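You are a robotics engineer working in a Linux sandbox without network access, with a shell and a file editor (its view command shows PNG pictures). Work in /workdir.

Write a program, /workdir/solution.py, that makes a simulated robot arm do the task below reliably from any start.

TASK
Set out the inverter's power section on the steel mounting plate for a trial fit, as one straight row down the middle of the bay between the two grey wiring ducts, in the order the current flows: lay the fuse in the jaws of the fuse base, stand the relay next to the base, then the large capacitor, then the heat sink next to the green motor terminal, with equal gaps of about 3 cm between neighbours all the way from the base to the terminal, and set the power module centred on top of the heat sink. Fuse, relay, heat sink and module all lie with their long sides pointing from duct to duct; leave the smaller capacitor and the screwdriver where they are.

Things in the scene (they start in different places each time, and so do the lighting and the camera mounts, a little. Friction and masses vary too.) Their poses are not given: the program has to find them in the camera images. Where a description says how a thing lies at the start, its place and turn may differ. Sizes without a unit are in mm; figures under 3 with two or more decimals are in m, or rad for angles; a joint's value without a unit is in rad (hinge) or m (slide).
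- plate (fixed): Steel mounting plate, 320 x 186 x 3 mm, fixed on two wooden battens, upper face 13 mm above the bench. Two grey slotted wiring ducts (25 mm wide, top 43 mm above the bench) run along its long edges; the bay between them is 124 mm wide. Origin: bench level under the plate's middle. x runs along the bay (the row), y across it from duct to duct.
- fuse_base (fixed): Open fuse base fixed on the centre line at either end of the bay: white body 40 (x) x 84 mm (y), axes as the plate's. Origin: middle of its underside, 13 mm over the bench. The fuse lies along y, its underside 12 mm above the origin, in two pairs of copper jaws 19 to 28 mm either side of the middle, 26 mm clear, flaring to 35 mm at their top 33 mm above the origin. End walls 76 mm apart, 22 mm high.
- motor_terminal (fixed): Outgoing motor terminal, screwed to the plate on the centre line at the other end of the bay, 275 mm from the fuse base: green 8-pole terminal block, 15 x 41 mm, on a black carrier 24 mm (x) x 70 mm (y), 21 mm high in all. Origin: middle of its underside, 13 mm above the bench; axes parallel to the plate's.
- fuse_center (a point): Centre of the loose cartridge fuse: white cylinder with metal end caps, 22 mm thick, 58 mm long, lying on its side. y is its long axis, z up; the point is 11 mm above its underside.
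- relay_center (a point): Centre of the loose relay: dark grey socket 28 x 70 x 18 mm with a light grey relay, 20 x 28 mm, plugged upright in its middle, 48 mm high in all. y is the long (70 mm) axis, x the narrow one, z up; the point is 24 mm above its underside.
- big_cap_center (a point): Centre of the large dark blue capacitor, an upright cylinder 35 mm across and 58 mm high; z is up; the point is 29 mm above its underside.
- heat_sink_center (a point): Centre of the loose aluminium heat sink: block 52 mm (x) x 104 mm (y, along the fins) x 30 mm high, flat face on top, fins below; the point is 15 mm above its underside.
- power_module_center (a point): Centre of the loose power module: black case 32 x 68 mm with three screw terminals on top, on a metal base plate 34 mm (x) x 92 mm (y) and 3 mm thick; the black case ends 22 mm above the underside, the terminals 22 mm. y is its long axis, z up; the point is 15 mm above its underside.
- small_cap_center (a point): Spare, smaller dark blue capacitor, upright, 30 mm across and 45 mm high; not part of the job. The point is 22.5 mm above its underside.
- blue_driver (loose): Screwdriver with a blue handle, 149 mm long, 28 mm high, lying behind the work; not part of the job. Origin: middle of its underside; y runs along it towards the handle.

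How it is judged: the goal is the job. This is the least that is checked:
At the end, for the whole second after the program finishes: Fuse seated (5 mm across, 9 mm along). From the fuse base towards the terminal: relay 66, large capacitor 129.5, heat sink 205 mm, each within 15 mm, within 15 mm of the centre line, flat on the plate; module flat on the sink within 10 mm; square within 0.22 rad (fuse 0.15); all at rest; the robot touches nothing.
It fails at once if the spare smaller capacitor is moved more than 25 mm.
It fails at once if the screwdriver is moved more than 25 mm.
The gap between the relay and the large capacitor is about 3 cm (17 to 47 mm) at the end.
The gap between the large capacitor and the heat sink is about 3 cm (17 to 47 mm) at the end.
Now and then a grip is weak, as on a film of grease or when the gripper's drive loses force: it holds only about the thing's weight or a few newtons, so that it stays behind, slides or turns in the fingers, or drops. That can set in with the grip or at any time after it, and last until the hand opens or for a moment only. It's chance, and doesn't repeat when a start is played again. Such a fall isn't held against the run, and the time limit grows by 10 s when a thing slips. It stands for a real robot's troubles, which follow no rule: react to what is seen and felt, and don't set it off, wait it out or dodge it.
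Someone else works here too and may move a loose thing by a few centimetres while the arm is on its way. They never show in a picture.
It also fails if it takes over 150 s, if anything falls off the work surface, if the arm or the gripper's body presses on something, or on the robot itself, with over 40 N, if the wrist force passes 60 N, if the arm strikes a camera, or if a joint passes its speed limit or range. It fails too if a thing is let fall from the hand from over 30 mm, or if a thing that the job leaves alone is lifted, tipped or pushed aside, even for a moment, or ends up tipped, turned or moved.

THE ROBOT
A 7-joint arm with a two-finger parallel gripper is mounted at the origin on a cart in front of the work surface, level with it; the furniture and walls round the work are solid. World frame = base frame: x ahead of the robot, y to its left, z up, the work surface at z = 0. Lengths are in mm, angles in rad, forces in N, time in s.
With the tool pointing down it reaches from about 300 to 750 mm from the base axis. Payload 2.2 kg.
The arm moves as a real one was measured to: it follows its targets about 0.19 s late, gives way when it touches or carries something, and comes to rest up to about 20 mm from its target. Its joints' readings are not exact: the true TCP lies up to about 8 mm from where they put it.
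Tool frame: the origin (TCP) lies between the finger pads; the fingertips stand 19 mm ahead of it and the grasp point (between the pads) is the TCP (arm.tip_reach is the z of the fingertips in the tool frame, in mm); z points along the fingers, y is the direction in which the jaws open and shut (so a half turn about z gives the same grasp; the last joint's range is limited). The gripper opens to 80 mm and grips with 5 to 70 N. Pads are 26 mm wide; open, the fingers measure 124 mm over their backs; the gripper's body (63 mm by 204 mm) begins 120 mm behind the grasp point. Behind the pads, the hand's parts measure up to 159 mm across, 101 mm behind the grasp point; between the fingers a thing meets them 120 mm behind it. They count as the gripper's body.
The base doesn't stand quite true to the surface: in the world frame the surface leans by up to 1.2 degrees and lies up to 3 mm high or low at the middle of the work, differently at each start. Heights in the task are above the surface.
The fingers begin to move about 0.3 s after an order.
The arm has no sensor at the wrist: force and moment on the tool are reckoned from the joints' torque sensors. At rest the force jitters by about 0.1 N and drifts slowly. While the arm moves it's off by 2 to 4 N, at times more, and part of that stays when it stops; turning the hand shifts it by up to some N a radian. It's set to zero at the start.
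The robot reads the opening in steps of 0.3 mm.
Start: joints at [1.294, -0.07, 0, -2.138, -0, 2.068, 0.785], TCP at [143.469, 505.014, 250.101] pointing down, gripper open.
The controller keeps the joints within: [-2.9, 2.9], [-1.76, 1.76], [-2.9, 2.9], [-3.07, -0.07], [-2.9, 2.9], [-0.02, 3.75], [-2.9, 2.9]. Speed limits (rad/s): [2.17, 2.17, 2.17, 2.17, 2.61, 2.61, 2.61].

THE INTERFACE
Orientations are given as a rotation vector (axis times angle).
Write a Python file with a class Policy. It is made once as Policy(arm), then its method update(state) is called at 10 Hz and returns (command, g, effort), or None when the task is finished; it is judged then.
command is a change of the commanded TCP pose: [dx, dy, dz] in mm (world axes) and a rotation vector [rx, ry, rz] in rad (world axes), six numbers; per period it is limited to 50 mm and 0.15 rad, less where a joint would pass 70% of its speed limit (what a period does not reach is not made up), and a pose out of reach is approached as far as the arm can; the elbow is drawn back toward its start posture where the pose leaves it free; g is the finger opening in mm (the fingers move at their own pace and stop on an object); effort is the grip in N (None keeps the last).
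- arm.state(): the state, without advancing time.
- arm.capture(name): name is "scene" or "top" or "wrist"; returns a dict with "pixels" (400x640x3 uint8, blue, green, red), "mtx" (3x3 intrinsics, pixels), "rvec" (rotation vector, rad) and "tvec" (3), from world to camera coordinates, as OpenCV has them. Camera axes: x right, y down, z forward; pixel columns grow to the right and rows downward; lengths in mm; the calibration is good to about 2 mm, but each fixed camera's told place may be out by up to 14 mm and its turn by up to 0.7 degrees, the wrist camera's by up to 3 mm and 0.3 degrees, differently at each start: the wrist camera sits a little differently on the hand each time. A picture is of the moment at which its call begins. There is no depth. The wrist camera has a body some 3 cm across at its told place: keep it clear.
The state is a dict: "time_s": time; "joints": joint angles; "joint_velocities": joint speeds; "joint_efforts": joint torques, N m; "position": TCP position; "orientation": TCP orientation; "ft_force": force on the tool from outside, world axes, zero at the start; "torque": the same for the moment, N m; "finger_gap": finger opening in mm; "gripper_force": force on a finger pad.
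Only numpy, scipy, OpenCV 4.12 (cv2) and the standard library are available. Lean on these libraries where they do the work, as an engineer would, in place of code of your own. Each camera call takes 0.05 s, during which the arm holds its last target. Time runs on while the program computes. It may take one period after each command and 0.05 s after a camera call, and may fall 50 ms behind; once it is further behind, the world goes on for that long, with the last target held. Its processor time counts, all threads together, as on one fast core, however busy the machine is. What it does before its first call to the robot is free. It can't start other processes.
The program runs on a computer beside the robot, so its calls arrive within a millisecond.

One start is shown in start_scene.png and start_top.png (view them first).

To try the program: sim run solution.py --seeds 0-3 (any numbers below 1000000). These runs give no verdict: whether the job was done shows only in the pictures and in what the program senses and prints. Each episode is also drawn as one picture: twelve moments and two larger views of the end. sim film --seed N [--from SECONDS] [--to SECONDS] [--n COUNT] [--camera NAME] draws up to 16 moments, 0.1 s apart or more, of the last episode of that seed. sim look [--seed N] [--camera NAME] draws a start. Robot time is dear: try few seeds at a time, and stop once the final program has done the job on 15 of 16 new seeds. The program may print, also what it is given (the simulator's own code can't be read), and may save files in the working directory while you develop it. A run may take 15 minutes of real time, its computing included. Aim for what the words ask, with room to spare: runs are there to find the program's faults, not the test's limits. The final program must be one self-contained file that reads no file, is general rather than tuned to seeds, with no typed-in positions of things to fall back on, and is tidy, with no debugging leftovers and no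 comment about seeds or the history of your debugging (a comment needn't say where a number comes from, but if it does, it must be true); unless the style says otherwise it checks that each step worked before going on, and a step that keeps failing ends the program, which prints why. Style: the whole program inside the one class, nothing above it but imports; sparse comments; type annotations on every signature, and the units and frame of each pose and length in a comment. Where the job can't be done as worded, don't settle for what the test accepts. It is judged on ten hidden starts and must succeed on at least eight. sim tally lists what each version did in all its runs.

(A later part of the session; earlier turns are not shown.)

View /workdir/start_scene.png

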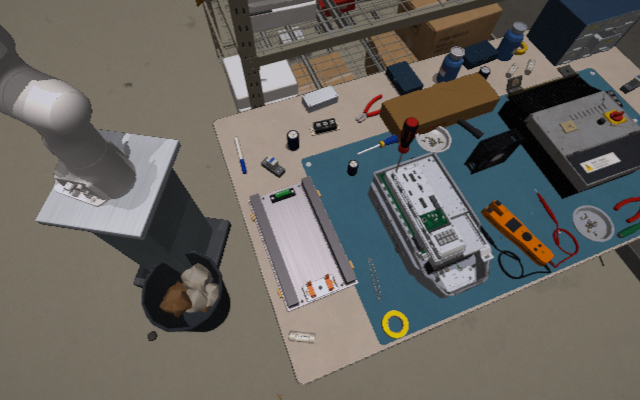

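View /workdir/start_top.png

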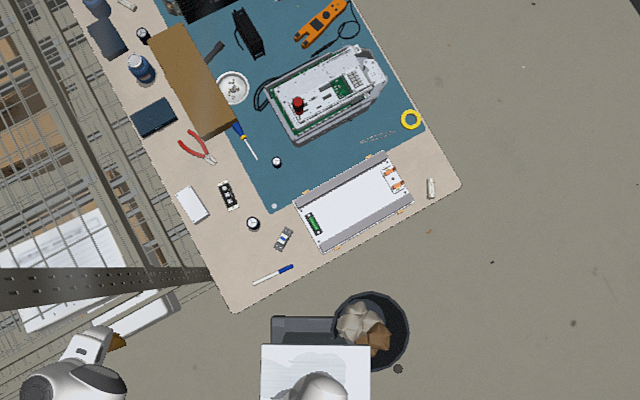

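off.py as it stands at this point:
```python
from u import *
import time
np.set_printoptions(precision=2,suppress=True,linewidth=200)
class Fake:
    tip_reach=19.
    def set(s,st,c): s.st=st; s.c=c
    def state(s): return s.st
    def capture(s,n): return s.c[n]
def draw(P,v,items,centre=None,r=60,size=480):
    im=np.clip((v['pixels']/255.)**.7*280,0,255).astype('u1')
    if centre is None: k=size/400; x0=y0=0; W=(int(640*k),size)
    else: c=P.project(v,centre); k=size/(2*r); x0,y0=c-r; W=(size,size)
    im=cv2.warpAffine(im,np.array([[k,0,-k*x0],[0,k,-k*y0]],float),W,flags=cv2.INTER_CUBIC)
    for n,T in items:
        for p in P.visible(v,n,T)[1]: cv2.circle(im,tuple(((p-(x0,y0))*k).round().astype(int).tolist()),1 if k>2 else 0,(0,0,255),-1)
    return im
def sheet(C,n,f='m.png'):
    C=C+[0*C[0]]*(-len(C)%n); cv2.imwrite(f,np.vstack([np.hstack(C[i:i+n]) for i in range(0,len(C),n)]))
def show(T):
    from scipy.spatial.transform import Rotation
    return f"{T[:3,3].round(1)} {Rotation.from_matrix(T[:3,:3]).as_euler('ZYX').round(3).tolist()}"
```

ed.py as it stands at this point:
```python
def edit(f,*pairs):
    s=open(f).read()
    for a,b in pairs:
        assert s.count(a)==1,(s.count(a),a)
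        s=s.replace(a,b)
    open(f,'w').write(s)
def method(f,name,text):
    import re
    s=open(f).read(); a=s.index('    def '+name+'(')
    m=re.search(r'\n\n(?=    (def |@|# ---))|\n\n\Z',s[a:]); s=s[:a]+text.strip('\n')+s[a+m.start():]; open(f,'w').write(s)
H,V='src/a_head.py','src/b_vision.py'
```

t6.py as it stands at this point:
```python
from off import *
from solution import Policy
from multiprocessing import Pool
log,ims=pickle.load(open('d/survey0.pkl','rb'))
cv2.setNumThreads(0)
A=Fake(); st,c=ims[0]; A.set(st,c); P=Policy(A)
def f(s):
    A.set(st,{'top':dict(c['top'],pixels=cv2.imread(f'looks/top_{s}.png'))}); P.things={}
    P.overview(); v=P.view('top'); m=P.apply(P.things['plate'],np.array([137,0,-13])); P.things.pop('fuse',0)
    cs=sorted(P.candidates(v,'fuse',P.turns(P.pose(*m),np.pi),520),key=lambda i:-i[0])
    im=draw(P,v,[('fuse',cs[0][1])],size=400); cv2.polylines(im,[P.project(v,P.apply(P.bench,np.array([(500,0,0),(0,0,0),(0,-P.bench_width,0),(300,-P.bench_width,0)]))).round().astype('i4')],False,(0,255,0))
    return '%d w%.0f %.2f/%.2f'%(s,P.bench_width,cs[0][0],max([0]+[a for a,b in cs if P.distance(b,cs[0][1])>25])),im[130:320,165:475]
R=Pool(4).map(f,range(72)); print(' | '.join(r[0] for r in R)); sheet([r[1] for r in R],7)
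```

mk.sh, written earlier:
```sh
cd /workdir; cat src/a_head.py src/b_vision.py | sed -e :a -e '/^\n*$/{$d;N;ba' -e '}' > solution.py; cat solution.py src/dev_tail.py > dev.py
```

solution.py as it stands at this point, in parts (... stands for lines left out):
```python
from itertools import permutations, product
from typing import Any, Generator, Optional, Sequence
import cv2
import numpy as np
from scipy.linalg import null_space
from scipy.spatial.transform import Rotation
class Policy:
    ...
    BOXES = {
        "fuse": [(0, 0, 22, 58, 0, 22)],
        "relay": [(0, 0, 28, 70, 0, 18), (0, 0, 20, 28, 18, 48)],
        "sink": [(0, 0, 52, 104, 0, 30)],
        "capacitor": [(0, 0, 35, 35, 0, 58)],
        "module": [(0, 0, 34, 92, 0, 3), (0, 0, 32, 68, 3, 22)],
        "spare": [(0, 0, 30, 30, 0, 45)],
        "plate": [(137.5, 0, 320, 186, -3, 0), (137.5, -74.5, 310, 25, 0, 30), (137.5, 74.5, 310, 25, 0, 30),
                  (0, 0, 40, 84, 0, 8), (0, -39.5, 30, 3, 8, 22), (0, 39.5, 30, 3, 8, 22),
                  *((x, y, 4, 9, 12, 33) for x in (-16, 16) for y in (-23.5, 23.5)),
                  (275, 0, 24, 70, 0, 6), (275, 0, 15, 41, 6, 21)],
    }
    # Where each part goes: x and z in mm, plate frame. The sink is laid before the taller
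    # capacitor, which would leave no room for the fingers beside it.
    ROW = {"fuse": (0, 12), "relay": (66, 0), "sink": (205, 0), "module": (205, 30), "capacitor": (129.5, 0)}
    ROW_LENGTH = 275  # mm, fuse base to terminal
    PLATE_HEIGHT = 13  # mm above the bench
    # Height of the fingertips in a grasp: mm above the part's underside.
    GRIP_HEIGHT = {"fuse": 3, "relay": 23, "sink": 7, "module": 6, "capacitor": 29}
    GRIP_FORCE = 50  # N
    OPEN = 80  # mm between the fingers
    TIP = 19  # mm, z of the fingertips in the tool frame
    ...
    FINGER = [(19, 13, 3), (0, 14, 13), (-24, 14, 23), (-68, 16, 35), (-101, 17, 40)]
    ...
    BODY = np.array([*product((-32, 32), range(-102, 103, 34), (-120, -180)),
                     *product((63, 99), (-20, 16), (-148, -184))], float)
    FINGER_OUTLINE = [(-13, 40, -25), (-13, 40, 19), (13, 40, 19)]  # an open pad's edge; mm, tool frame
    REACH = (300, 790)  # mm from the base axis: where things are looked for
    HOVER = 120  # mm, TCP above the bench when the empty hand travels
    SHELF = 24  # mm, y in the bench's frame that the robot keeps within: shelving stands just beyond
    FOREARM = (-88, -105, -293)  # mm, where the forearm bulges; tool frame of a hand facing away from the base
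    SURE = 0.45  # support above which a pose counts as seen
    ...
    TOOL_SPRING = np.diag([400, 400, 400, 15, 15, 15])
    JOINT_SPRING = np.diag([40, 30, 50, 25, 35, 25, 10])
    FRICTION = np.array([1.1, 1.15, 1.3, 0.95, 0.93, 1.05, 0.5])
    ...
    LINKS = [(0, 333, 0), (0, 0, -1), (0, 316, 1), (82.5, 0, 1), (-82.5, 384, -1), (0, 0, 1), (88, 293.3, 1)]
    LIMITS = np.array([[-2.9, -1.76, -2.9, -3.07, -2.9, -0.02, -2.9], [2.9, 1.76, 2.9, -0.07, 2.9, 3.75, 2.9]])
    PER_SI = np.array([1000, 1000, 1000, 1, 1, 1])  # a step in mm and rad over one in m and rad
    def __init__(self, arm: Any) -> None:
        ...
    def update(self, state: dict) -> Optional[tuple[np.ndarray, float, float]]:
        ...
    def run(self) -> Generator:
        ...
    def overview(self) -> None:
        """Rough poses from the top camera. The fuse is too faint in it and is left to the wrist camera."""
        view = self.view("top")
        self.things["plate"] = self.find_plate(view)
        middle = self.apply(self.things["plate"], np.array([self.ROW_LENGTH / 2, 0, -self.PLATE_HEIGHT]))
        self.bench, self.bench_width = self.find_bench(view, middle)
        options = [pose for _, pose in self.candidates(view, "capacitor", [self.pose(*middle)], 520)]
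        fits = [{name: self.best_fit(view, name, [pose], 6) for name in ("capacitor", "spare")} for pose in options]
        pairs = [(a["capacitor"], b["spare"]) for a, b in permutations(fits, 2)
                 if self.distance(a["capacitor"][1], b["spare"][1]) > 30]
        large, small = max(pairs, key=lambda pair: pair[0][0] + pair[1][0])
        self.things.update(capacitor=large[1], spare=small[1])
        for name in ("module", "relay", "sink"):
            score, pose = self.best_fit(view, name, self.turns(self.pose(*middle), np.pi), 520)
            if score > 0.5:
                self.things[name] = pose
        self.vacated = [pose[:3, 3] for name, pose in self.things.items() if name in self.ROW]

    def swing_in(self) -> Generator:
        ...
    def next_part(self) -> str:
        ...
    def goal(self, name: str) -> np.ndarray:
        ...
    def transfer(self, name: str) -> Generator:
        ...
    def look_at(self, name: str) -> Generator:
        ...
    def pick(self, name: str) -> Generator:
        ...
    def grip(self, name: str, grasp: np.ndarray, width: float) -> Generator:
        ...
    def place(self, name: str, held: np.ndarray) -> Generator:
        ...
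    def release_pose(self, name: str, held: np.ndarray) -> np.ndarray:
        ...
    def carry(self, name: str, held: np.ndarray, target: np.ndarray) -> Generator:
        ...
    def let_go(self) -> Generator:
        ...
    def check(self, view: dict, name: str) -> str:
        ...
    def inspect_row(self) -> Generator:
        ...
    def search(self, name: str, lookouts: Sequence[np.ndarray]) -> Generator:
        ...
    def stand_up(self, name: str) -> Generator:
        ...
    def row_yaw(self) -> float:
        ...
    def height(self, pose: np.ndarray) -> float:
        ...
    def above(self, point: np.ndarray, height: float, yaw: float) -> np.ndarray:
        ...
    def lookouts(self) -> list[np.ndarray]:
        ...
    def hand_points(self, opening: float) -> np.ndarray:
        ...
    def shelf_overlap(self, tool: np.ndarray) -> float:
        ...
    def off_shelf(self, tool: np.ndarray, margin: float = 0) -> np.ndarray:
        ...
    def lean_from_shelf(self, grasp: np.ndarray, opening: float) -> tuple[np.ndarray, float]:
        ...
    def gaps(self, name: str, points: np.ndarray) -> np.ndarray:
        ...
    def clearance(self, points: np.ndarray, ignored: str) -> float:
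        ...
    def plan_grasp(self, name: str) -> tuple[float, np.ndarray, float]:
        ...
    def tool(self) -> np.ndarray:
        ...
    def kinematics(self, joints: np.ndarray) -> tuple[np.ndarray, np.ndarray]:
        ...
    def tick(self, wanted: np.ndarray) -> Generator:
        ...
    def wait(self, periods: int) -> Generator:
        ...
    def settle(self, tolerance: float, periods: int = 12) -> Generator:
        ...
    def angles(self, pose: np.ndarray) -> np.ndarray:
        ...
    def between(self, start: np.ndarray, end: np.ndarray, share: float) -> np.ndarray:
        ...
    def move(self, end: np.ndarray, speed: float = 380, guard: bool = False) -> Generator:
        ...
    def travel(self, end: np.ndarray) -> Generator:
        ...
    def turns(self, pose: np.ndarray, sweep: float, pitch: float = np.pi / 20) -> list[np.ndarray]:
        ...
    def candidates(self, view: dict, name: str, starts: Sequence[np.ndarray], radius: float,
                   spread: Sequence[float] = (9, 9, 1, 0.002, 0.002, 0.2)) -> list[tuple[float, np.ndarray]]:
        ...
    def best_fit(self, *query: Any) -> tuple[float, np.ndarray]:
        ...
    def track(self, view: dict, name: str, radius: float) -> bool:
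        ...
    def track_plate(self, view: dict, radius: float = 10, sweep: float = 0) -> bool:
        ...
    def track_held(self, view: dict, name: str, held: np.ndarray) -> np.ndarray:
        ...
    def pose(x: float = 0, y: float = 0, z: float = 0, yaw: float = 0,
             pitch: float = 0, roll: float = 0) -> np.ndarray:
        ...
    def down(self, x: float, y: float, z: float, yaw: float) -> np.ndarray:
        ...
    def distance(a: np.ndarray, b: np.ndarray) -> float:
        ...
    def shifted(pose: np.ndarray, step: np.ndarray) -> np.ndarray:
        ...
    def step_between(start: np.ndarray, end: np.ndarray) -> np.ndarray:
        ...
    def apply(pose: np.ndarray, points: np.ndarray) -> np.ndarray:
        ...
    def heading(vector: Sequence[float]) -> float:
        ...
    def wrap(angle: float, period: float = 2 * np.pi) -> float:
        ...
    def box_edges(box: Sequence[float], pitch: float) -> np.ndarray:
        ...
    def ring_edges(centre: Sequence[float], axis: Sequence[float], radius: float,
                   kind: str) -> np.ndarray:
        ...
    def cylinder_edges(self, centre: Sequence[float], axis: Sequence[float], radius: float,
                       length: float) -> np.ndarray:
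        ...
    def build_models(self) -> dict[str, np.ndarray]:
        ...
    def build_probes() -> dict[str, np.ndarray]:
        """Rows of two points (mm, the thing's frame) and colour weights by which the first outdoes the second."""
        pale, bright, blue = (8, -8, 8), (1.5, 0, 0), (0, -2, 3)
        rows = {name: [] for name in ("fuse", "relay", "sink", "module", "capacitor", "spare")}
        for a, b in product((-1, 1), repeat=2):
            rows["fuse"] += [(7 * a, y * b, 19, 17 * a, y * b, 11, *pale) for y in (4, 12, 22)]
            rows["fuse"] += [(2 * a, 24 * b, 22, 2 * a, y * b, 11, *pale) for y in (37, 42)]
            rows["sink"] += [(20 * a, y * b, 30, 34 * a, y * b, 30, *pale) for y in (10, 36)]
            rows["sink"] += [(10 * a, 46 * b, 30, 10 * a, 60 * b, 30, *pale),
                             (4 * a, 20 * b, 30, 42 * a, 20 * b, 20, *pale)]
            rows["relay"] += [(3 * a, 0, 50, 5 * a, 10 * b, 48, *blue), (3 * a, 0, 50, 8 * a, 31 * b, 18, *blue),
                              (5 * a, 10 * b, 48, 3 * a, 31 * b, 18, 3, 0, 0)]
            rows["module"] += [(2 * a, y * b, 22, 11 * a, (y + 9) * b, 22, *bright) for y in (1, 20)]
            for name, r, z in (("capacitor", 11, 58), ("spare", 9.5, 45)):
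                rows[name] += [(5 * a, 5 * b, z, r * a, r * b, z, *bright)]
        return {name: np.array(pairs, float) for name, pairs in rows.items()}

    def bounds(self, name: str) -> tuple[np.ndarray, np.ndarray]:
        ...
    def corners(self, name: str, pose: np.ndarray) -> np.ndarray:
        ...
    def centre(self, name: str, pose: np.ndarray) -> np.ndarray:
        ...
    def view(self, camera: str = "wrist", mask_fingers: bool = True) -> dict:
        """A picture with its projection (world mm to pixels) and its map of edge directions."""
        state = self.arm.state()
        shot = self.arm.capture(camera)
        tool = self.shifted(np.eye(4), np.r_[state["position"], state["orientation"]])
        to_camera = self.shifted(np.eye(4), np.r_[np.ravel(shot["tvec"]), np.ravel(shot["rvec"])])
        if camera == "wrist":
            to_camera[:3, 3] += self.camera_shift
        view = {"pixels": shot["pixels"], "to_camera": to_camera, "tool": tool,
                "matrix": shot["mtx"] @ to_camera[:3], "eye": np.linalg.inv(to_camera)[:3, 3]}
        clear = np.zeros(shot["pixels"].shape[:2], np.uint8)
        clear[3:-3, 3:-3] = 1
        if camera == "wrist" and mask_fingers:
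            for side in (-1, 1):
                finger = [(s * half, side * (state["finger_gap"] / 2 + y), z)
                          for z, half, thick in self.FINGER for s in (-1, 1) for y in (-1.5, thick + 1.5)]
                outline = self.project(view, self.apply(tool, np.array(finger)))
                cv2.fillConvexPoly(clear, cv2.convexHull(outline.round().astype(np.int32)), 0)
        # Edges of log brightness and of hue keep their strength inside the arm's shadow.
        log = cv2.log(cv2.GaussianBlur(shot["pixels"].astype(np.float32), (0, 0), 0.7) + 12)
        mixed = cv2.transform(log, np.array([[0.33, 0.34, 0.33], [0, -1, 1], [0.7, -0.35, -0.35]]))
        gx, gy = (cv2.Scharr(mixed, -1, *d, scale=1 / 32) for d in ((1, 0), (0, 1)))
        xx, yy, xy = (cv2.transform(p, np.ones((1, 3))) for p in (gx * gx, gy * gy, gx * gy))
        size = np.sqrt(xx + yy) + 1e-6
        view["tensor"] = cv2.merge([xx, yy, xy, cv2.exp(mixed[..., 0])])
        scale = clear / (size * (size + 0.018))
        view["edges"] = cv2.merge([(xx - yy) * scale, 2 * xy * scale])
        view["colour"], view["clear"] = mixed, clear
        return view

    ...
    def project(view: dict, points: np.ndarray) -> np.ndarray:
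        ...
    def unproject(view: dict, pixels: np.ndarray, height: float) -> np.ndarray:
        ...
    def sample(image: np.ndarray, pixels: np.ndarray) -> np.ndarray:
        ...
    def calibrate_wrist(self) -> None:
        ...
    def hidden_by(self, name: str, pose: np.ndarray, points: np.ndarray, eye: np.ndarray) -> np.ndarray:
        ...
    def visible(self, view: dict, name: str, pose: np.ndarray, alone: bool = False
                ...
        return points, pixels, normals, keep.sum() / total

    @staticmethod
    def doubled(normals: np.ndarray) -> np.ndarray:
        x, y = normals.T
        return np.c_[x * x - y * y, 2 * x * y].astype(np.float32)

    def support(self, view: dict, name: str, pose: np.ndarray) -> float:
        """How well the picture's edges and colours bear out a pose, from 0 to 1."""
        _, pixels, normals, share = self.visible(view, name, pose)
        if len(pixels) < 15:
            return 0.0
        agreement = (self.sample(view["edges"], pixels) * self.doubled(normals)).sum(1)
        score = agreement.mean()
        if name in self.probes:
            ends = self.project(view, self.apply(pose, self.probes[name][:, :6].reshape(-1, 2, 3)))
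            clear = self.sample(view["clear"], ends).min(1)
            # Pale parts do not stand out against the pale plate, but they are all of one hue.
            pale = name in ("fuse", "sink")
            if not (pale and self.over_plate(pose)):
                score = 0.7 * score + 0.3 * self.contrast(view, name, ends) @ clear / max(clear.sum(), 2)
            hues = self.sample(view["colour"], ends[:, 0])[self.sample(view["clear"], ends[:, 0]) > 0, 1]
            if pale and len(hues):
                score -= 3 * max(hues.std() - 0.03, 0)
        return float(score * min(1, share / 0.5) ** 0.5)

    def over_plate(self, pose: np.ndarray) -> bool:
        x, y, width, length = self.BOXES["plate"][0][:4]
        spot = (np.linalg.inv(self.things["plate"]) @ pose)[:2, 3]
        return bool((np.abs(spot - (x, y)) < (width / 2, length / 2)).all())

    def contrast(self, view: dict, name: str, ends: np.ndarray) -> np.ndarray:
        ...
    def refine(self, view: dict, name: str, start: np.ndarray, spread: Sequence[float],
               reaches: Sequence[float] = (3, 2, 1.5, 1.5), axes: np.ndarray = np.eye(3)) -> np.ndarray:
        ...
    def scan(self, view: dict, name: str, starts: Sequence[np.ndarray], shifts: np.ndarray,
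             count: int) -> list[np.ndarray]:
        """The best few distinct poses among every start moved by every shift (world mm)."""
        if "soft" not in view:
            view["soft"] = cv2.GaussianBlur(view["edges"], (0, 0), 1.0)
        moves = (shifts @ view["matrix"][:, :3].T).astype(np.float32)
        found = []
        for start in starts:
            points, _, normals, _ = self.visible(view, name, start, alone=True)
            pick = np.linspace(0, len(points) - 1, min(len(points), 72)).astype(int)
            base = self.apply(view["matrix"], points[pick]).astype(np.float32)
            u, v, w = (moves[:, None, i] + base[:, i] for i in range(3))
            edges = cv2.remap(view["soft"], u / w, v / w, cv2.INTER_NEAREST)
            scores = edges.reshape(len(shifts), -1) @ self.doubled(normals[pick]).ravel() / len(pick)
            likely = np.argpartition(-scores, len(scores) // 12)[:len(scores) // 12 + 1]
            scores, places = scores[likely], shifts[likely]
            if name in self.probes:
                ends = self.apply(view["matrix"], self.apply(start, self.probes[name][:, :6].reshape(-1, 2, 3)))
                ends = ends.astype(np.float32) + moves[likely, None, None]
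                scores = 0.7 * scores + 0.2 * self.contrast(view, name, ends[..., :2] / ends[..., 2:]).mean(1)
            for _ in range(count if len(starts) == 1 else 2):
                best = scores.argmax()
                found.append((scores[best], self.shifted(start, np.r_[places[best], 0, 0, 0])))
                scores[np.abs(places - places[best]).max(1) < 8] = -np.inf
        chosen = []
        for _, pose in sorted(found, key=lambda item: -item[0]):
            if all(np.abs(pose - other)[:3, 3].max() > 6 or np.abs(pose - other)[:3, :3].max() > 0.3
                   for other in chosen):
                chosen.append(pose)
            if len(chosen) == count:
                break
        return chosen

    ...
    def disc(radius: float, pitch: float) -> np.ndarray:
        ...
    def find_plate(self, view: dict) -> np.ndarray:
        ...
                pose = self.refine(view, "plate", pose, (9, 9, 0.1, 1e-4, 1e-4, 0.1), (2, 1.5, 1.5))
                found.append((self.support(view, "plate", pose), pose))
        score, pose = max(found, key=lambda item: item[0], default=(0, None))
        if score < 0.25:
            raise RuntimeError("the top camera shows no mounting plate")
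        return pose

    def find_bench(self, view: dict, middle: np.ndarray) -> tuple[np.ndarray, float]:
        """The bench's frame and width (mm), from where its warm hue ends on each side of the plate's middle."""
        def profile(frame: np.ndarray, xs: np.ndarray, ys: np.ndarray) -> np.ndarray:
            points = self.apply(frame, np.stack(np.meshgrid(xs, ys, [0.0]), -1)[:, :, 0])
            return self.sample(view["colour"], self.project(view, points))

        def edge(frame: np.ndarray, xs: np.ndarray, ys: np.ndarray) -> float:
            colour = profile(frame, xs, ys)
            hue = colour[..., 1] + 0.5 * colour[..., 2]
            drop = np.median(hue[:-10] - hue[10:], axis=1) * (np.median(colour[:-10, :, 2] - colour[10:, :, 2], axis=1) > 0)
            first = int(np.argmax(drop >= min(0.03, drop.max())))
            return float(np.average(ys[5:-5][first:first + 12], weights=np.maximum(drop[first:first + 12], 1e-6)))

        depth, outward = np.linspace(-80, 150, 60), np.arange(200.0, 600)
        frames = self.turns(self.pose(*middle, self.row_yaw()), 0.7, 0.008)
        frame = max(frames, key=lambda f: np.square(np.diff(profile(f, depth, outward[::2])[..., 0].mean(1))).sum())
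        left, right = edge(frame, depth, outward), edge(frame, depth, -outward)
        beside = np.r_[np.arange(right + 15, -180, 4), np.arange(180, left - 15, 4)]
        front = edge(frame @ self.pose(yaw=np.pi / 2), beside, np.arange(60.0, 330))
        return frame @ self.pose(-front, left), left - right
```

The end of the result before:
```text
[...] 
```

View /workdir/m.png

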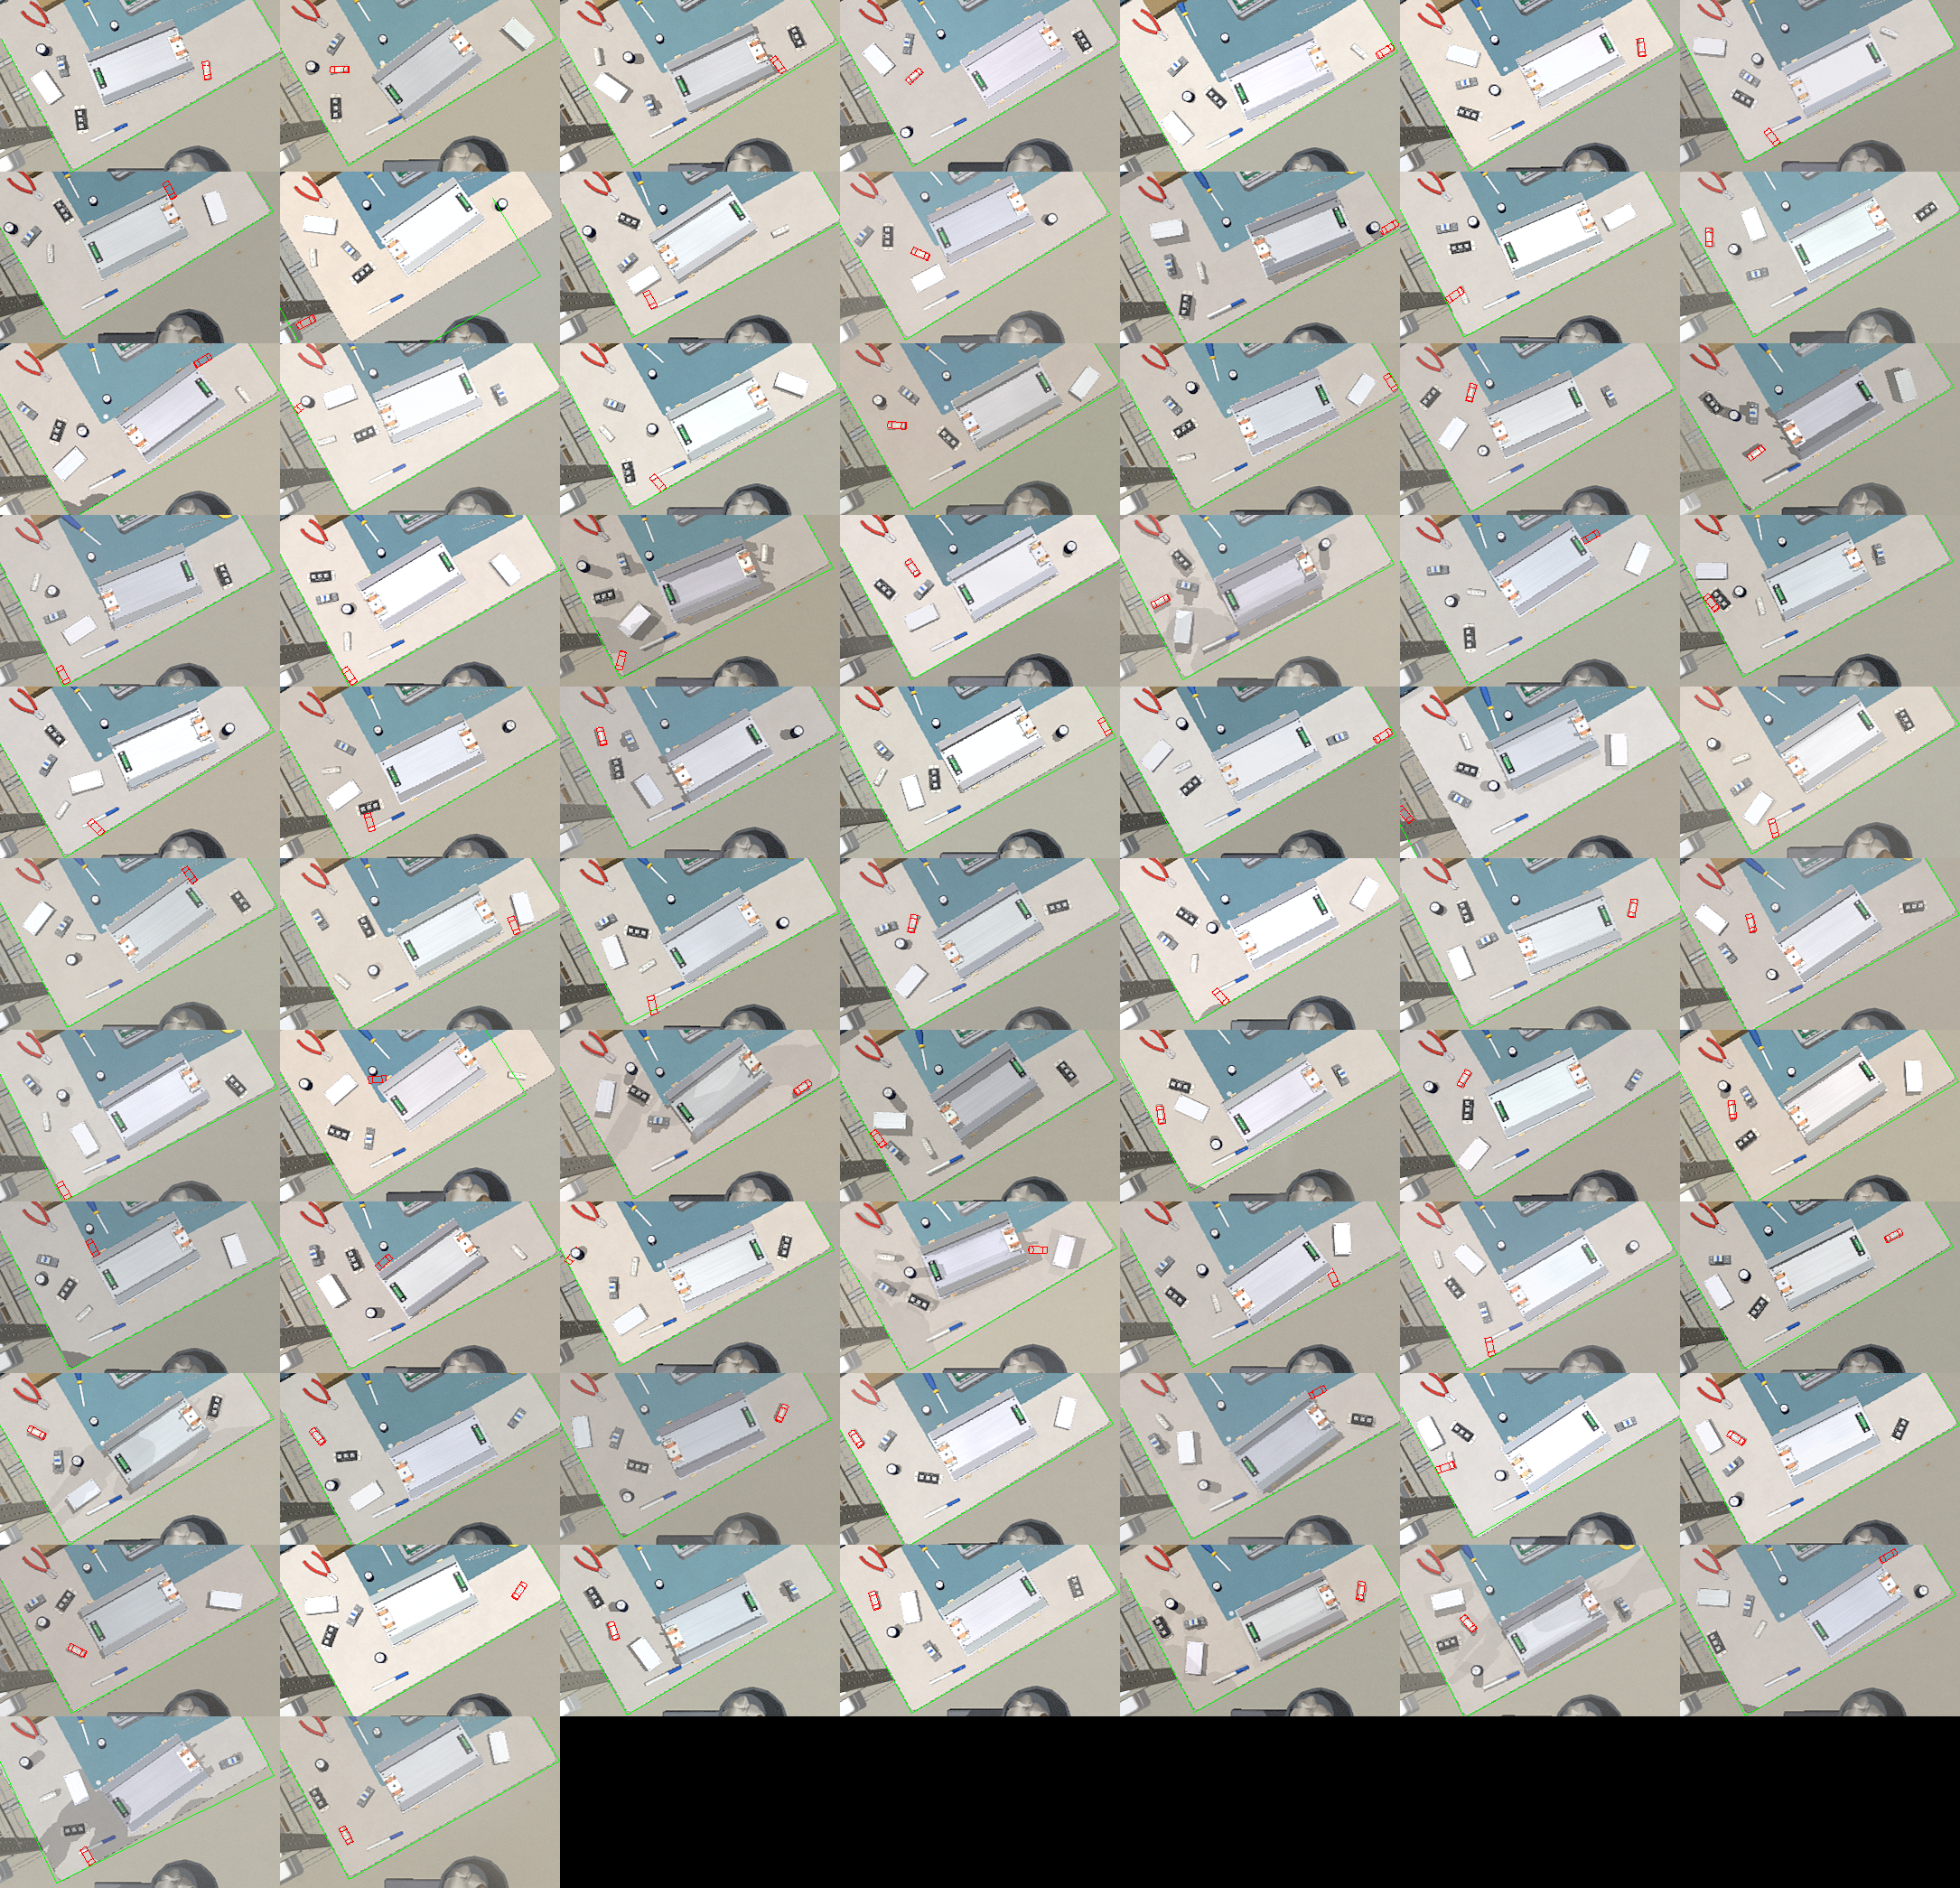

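```bash
cd /workdir; cat > t7.py <<'E'
from off import *
from solution import Policy
log,ims=pickle.load(open('d/survey0.pkl','rb'))
A=Fake(); st,c=ims[0]; A.set(st,c); P=Policy(A); C=[]
def add(v,sl):
    col=v['colour'][sl]; col=col-np.median(col,axis=(0,1))
    C.append(v['pixels'][sl])
    for k in (1,2): C.append(cv2.cvtColor(np.clip(128+col[...,k]*1100,0,255).astype('u1'),cv2.COLOR_GRAY2BGR))
for s in (8,33,70,23,20,16,13,4,44,61):
    A.set(st,{'top':dict(c['top'],pixels=cv2.imread(f'looks/top_{s}.png'))}); add(P.view('top'),np.s_[120:330,160:480])
for i in (18,19): A.set(*ims[i]); add(P.view(),np.s_[100:310,160:480])
sheet(C,6)
E
python3 t7.py
```

View /workdir/m.png

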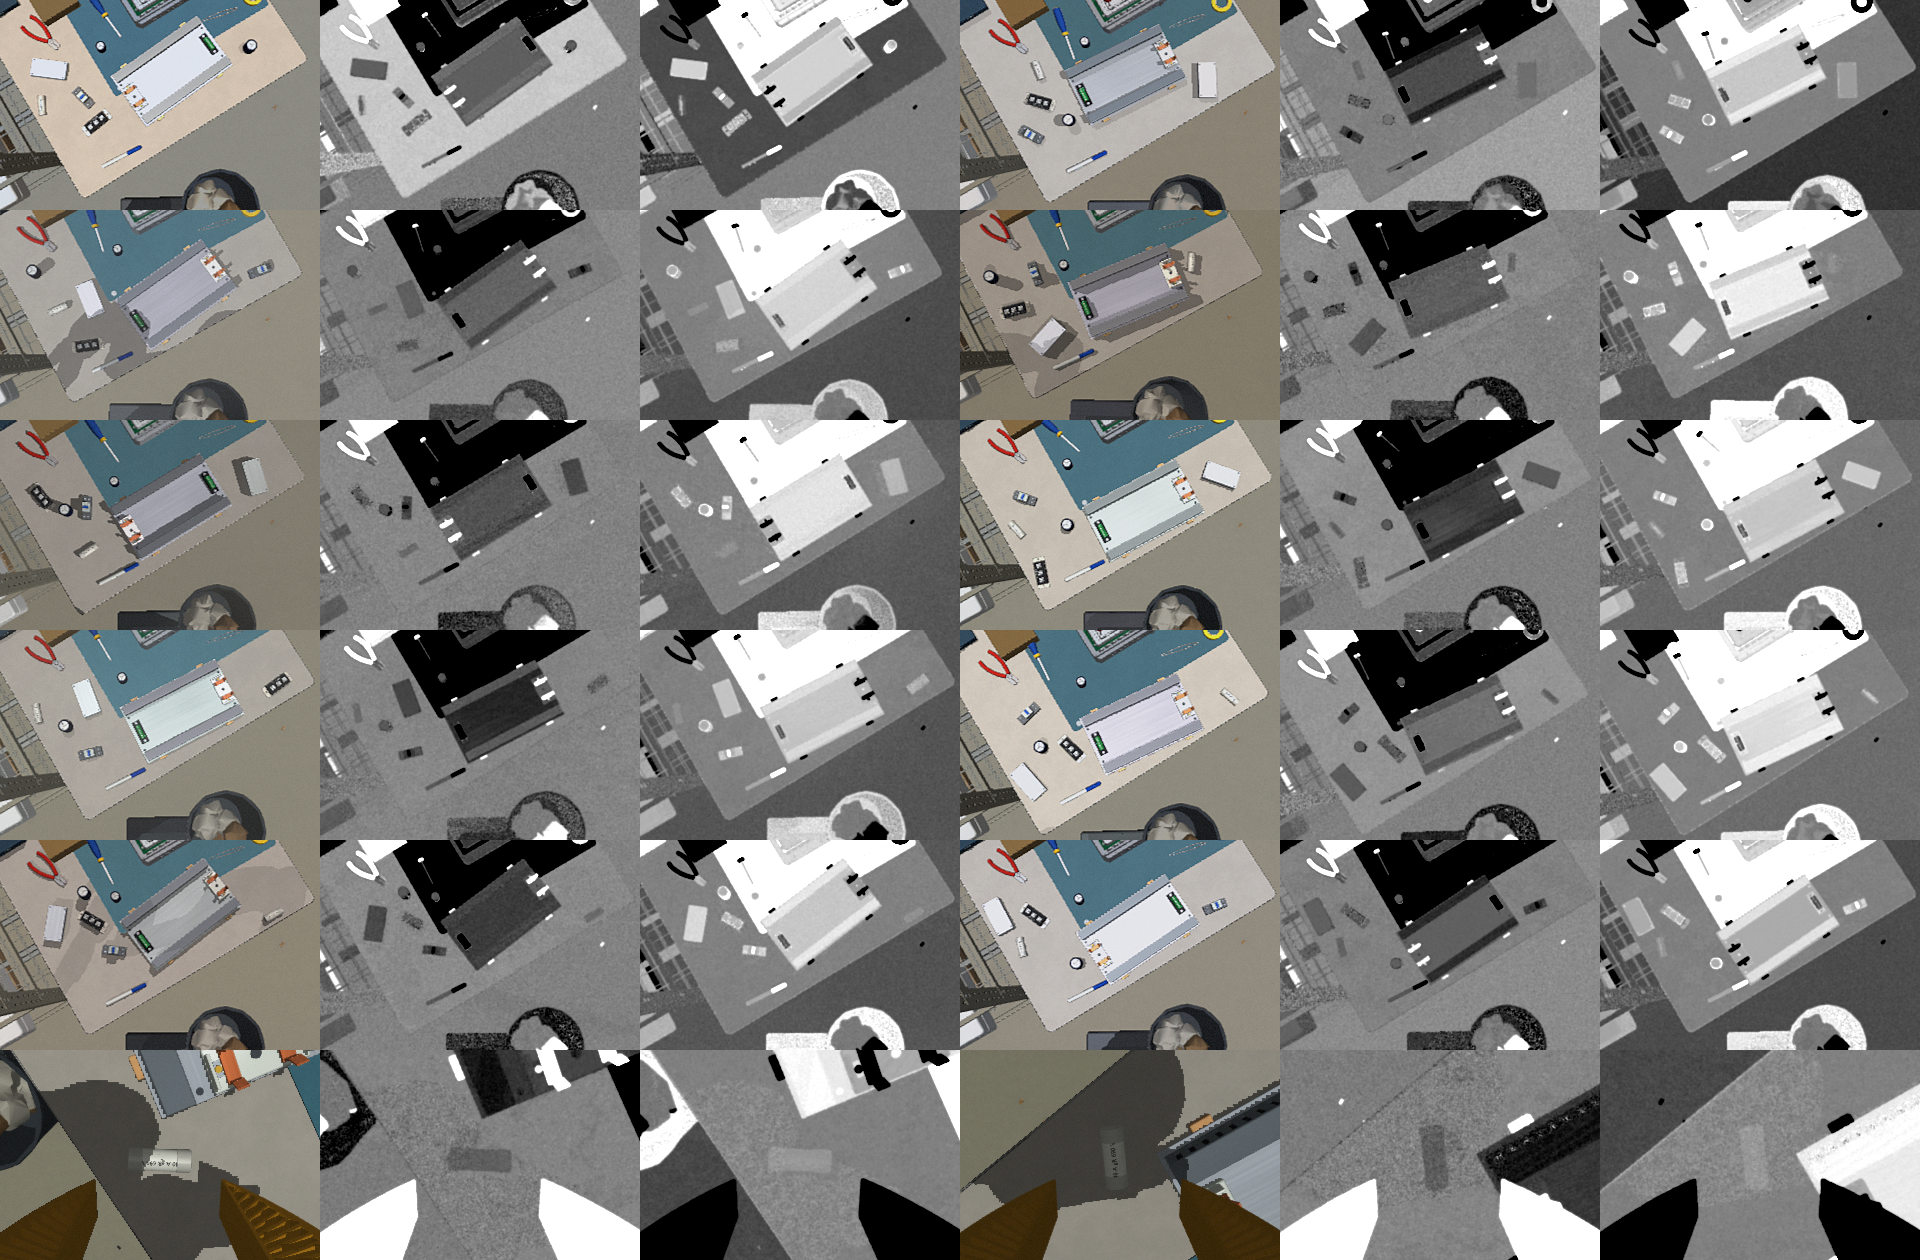

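```bash
cd /workdir; python3 - <<'E'
from ed import *
method(V,'find_bench','''
    def find_bench(self, view: dict, middle: np.ndarray) -> tuple[np.ndarray, float]:
        """The bench's pose and width (mm), from the first long straight edges out from the plate's middle."""
        def profile(frame: np.ndarray, xs: np.ndarray, ys: np.ndarray) -> np.ndarray:
            pixels = self.project(view, self.apply(frame, np.stack(np.meshgrid(xs, ys, [0.0]), -1)[:, :, 0]))
            tangent = pixels[:, -1] - pixels[:, 0]
            across = -self.doubled(tangent / np.linalg.norm(tangent, axis=1, keepdims=True))
            return np.percentile((self.sample(view["soft"], pixels) * across[:, None]).sum(2), 35, axis=1)

        def first_edge(frame: np.ndarray, xs: np.ndarray, ys: np.ndarray) -> float:
            strength = profile(frame, xs, ys)
            rise = int(np.argmax(strength >= min(0.2, 0.7 * strength.max())))
            return float(ys[rise + strength[rise:rise + 10].argmax()])

        depth, outward = np.linspace(-80, 150, 40), np.arange(200.0, 560)
        frames = self.turns(self.pose(*middle, self.row_yaw()), 0.7, 0.008)
        frame = max(frames, key=lambda f: (np.maximum(profile(f, depth, outward[::2]), 0) ** 4).sum())
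        left, right = first_edge(frame, depth, outward), first_edge(frame, depth, -outward)
        beside = np.r_[np.arange(right + 15, -180, 2), np.arange(180, left - 15, 4)]
        front = first_edge(frame @ self.pose(yaw=np.pi / 2), beside, np.arange(70.0, 250))
        return frame @ self.pose(-front, left), left - right
''')
method(V,'support','''
    def support(self, view: dict, name: str, pose: np.ndarray) -> float:
        """How well the picture's edges and colours bear out a pose, from 0 to 1."""
        _, pixels, normals, share = self.visible(view, name, pose)
        if len(pixels) < 15:
            return 0.0
        score = edges = (self.sample(view["edges"], pixels) * self.doubled(normals)).sum(1).mean()
        if name in self.probes:
            ends = self.project(view, self.apply(pose, self.probes[name][:, :6].reshape(-1, 2, 3)))
            clear = self.sample(view["clear"], ends) > 0
            score = 0.6 * edges + 0.4 * self.contrast(view, name, ends, clear.all(1))
            if name in self.PALE:
                # Among the plate's fittings a pale part may not stand out, but it is all of one hue.
                if self.over_plate(pose):
                    score = max(score, edges)
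                if clear[:, 0].any():
                    score -= 3 * max(self.sample(view["colour"], ends[clear[:, 0], 0])[:, 1].std() - 0.03, 0)
        return float(score * min(1, share / 0.5) ** 0.5)
''')
method(V,'contrast','''
    def contrast(self, view: dict, name: str, ends: np.ndarray, used: np.ndarray) -> np.ndarray:
        """Mean verdict, at most 1, of the used colour probes, whose ends lie at the given pixels."""
        colours = self.sample(view["colour"], ends)
        weights = self.probes[name][:, 6:].astype(np.float32)
        lead = np.einsum("...pc,pc->...p", colours[..., 0, :] - colours[..., 1, :], weights)
        share = used / max(used.sum(), 3)
        if name not in self.PALE:
            return np.clip(lead, -1, 1) @ share
        # A pale part is slightly cooler than the bench, and warmer than the plate or the mat.
        return np.abs((np.clip(lead, -1, 1) - np.clip(lead - 2.5, 0, 1)) @ share)
''')
edit(V,('pale, bright, blue = (8, -8, 8), (1.5, 0, 0), (0, -2, 3)','white, cool, bright, blue = (0, -35, 35), (0, -18, 18), (1.5, 0, 0), (0, -2, 3)'),
('(7 * a, y * b, 19, 17 * a, y * b, 11, *pale)','(5 * a, y * b, 14, 18 * a, y * b, 11, *white)'),
('(2 * a, 24 * b, 22, 2 * a, y * b, 11, *pale) for y in (37, 42)','(2 * a, (y - 17) * b, 14, 4 * a, y * b, 11, *white) for y in (37, 41)'),
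('y * b, 30, *pale) for','y * b, 30, *cool) for'),('60 * b, 30, *pale','60 * b, 30, *cool'),('20, *pale)]','20, *cool)]'),
('''        if "soft" not in view:
            view["soft"] = cv2.GaussianBlur(view["edges"], (0, 0), 1.0)
''',''),
('''        view["colour"], view["clear"] = mixed, clear
''','''        view["soft"] = cv2.GaussianBlur(view["edges"], (0, 0), 1.0)
        view["colour"] = cv2.GaussianBlur(mixed, (0, 0), 1.2) if camera == "wrist" else mixed
        view["clear"] = clear
'''),
('''            likely = np.argpartition(-scores, len(scores) // 12)[:len(scores) // 12 + 1]
''','''            kept = len(scores) // (3 if name == "fuse" else 12)
            likely = np.argpartition(-scores, kept)[:kept + 1]
'''),
('''0.7 * scores + 0.2 * self.contrast(view, name, ends[..., :2] / ends[..., 2:]).mean(1)''','''scores + 0.4 * self.contrast(view, name, ends[..., :2] / ends[..., 2:], np.ones(ends.shape[1]))'''))
edit(H,('    ROW_LENGTH =','    PALE = ("fuse", "sink")\n    ROW_LENGTH ='))
E
sh mk.sh; OMP_NUM_THREADS=1 python3 t6.py
```

View /workdir/m.png

```text
0 w796 0.50/0.34 | 1 w796 0.55/0.37 | 2 w807 0.58/0.52 | 3 w788 0.54/0.34 | 4 w795 0.38/0.31 | 5 w781 0.41/0.35 | 6 w786 0.52/0.36 | 7 w801 0.55/0.00 | 8 w788 0.41/0.37 | 9 w785 0.47/0.37 | 10 w780 0.53/0.42 | 11 w795 0.51/0.37 | 12 w781 0.54/0.40 | 13 w797 0.56/0.36 | 14 w797 0.55/0.38 | 15 w801 0.41/0.34 | 16 w782 0.53/0.36 | 17 w798 0.56/0.40 | 18 w781 0.54/0.36 | 19 w865 0.54/0.54 | 20 w786 0.54/0.37 | 21 w781 0.51/0.33 | 22 w784 0.36/0.34 | 23 w856 0.57/0.53 | 24 w795 0.40/0.36 | 25 w784 0.49/0.41 | 26 w787 0.57/0.35 | 27 w780 0.56/0.29 | 28 w793 0.58/0.36 | 29 w850 0.55/0.52 | 30 w683 0.40/0.30 | 31 w854 0.49/0.47 | 32 w787 0.57/0.39 | 33 w787 0.56/0.42 | 34 w792 0.49/0.35 | 35 w791 0.51/0.43 | 36 w788 0.45/0.36 | 37 w786 0.54/0.41 | 38 w796 0.49/0.33 | 39 w788 0.40/0.39 | 40 w796 0.59/0.36 | 41 w883 0.58/0.55 | 42 w790 0.50/0.37 | 43 w790 0.39/0.34 | 44 w789 0.54/0.37 | 45 w789 0.59/0.33 | 46 w794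 0.47/0.40 | 47 w805 0.54/0.36 | 48 w782 0.53/0.30 | 49 w789 0.54/0.37 | 50 w786 0.50/0.38 | 51 w791 0.42/0.37 | 52 w787 0.58/0.33 | 53 w790 0.52/0.40 | 54 w781 0.53/0.40 | 55 w792 0.58/0.34 | 56 w782 0.60/0.34 | 57 w789 0.60/0.39 | 58 w784 0.56/0.35 | 59 w786 0.57/0.38 | 60 w798 0.50/0.38 | 61 w794 0.60/0.40 | 62 w794 0.53/0.39 | 63 w783 0.56/0.38 | 64 w792 0.47/0.38 | 65 w786 0.52/0.40 | 66 w783 0.53/0.36 | 67 w862 0.54/0.29 | 68 w782 0.57/0.38 | 69 w784 0.47/0.40 | 70 w789 0.56/0.41 | 71 w786 0.55/0.38
```

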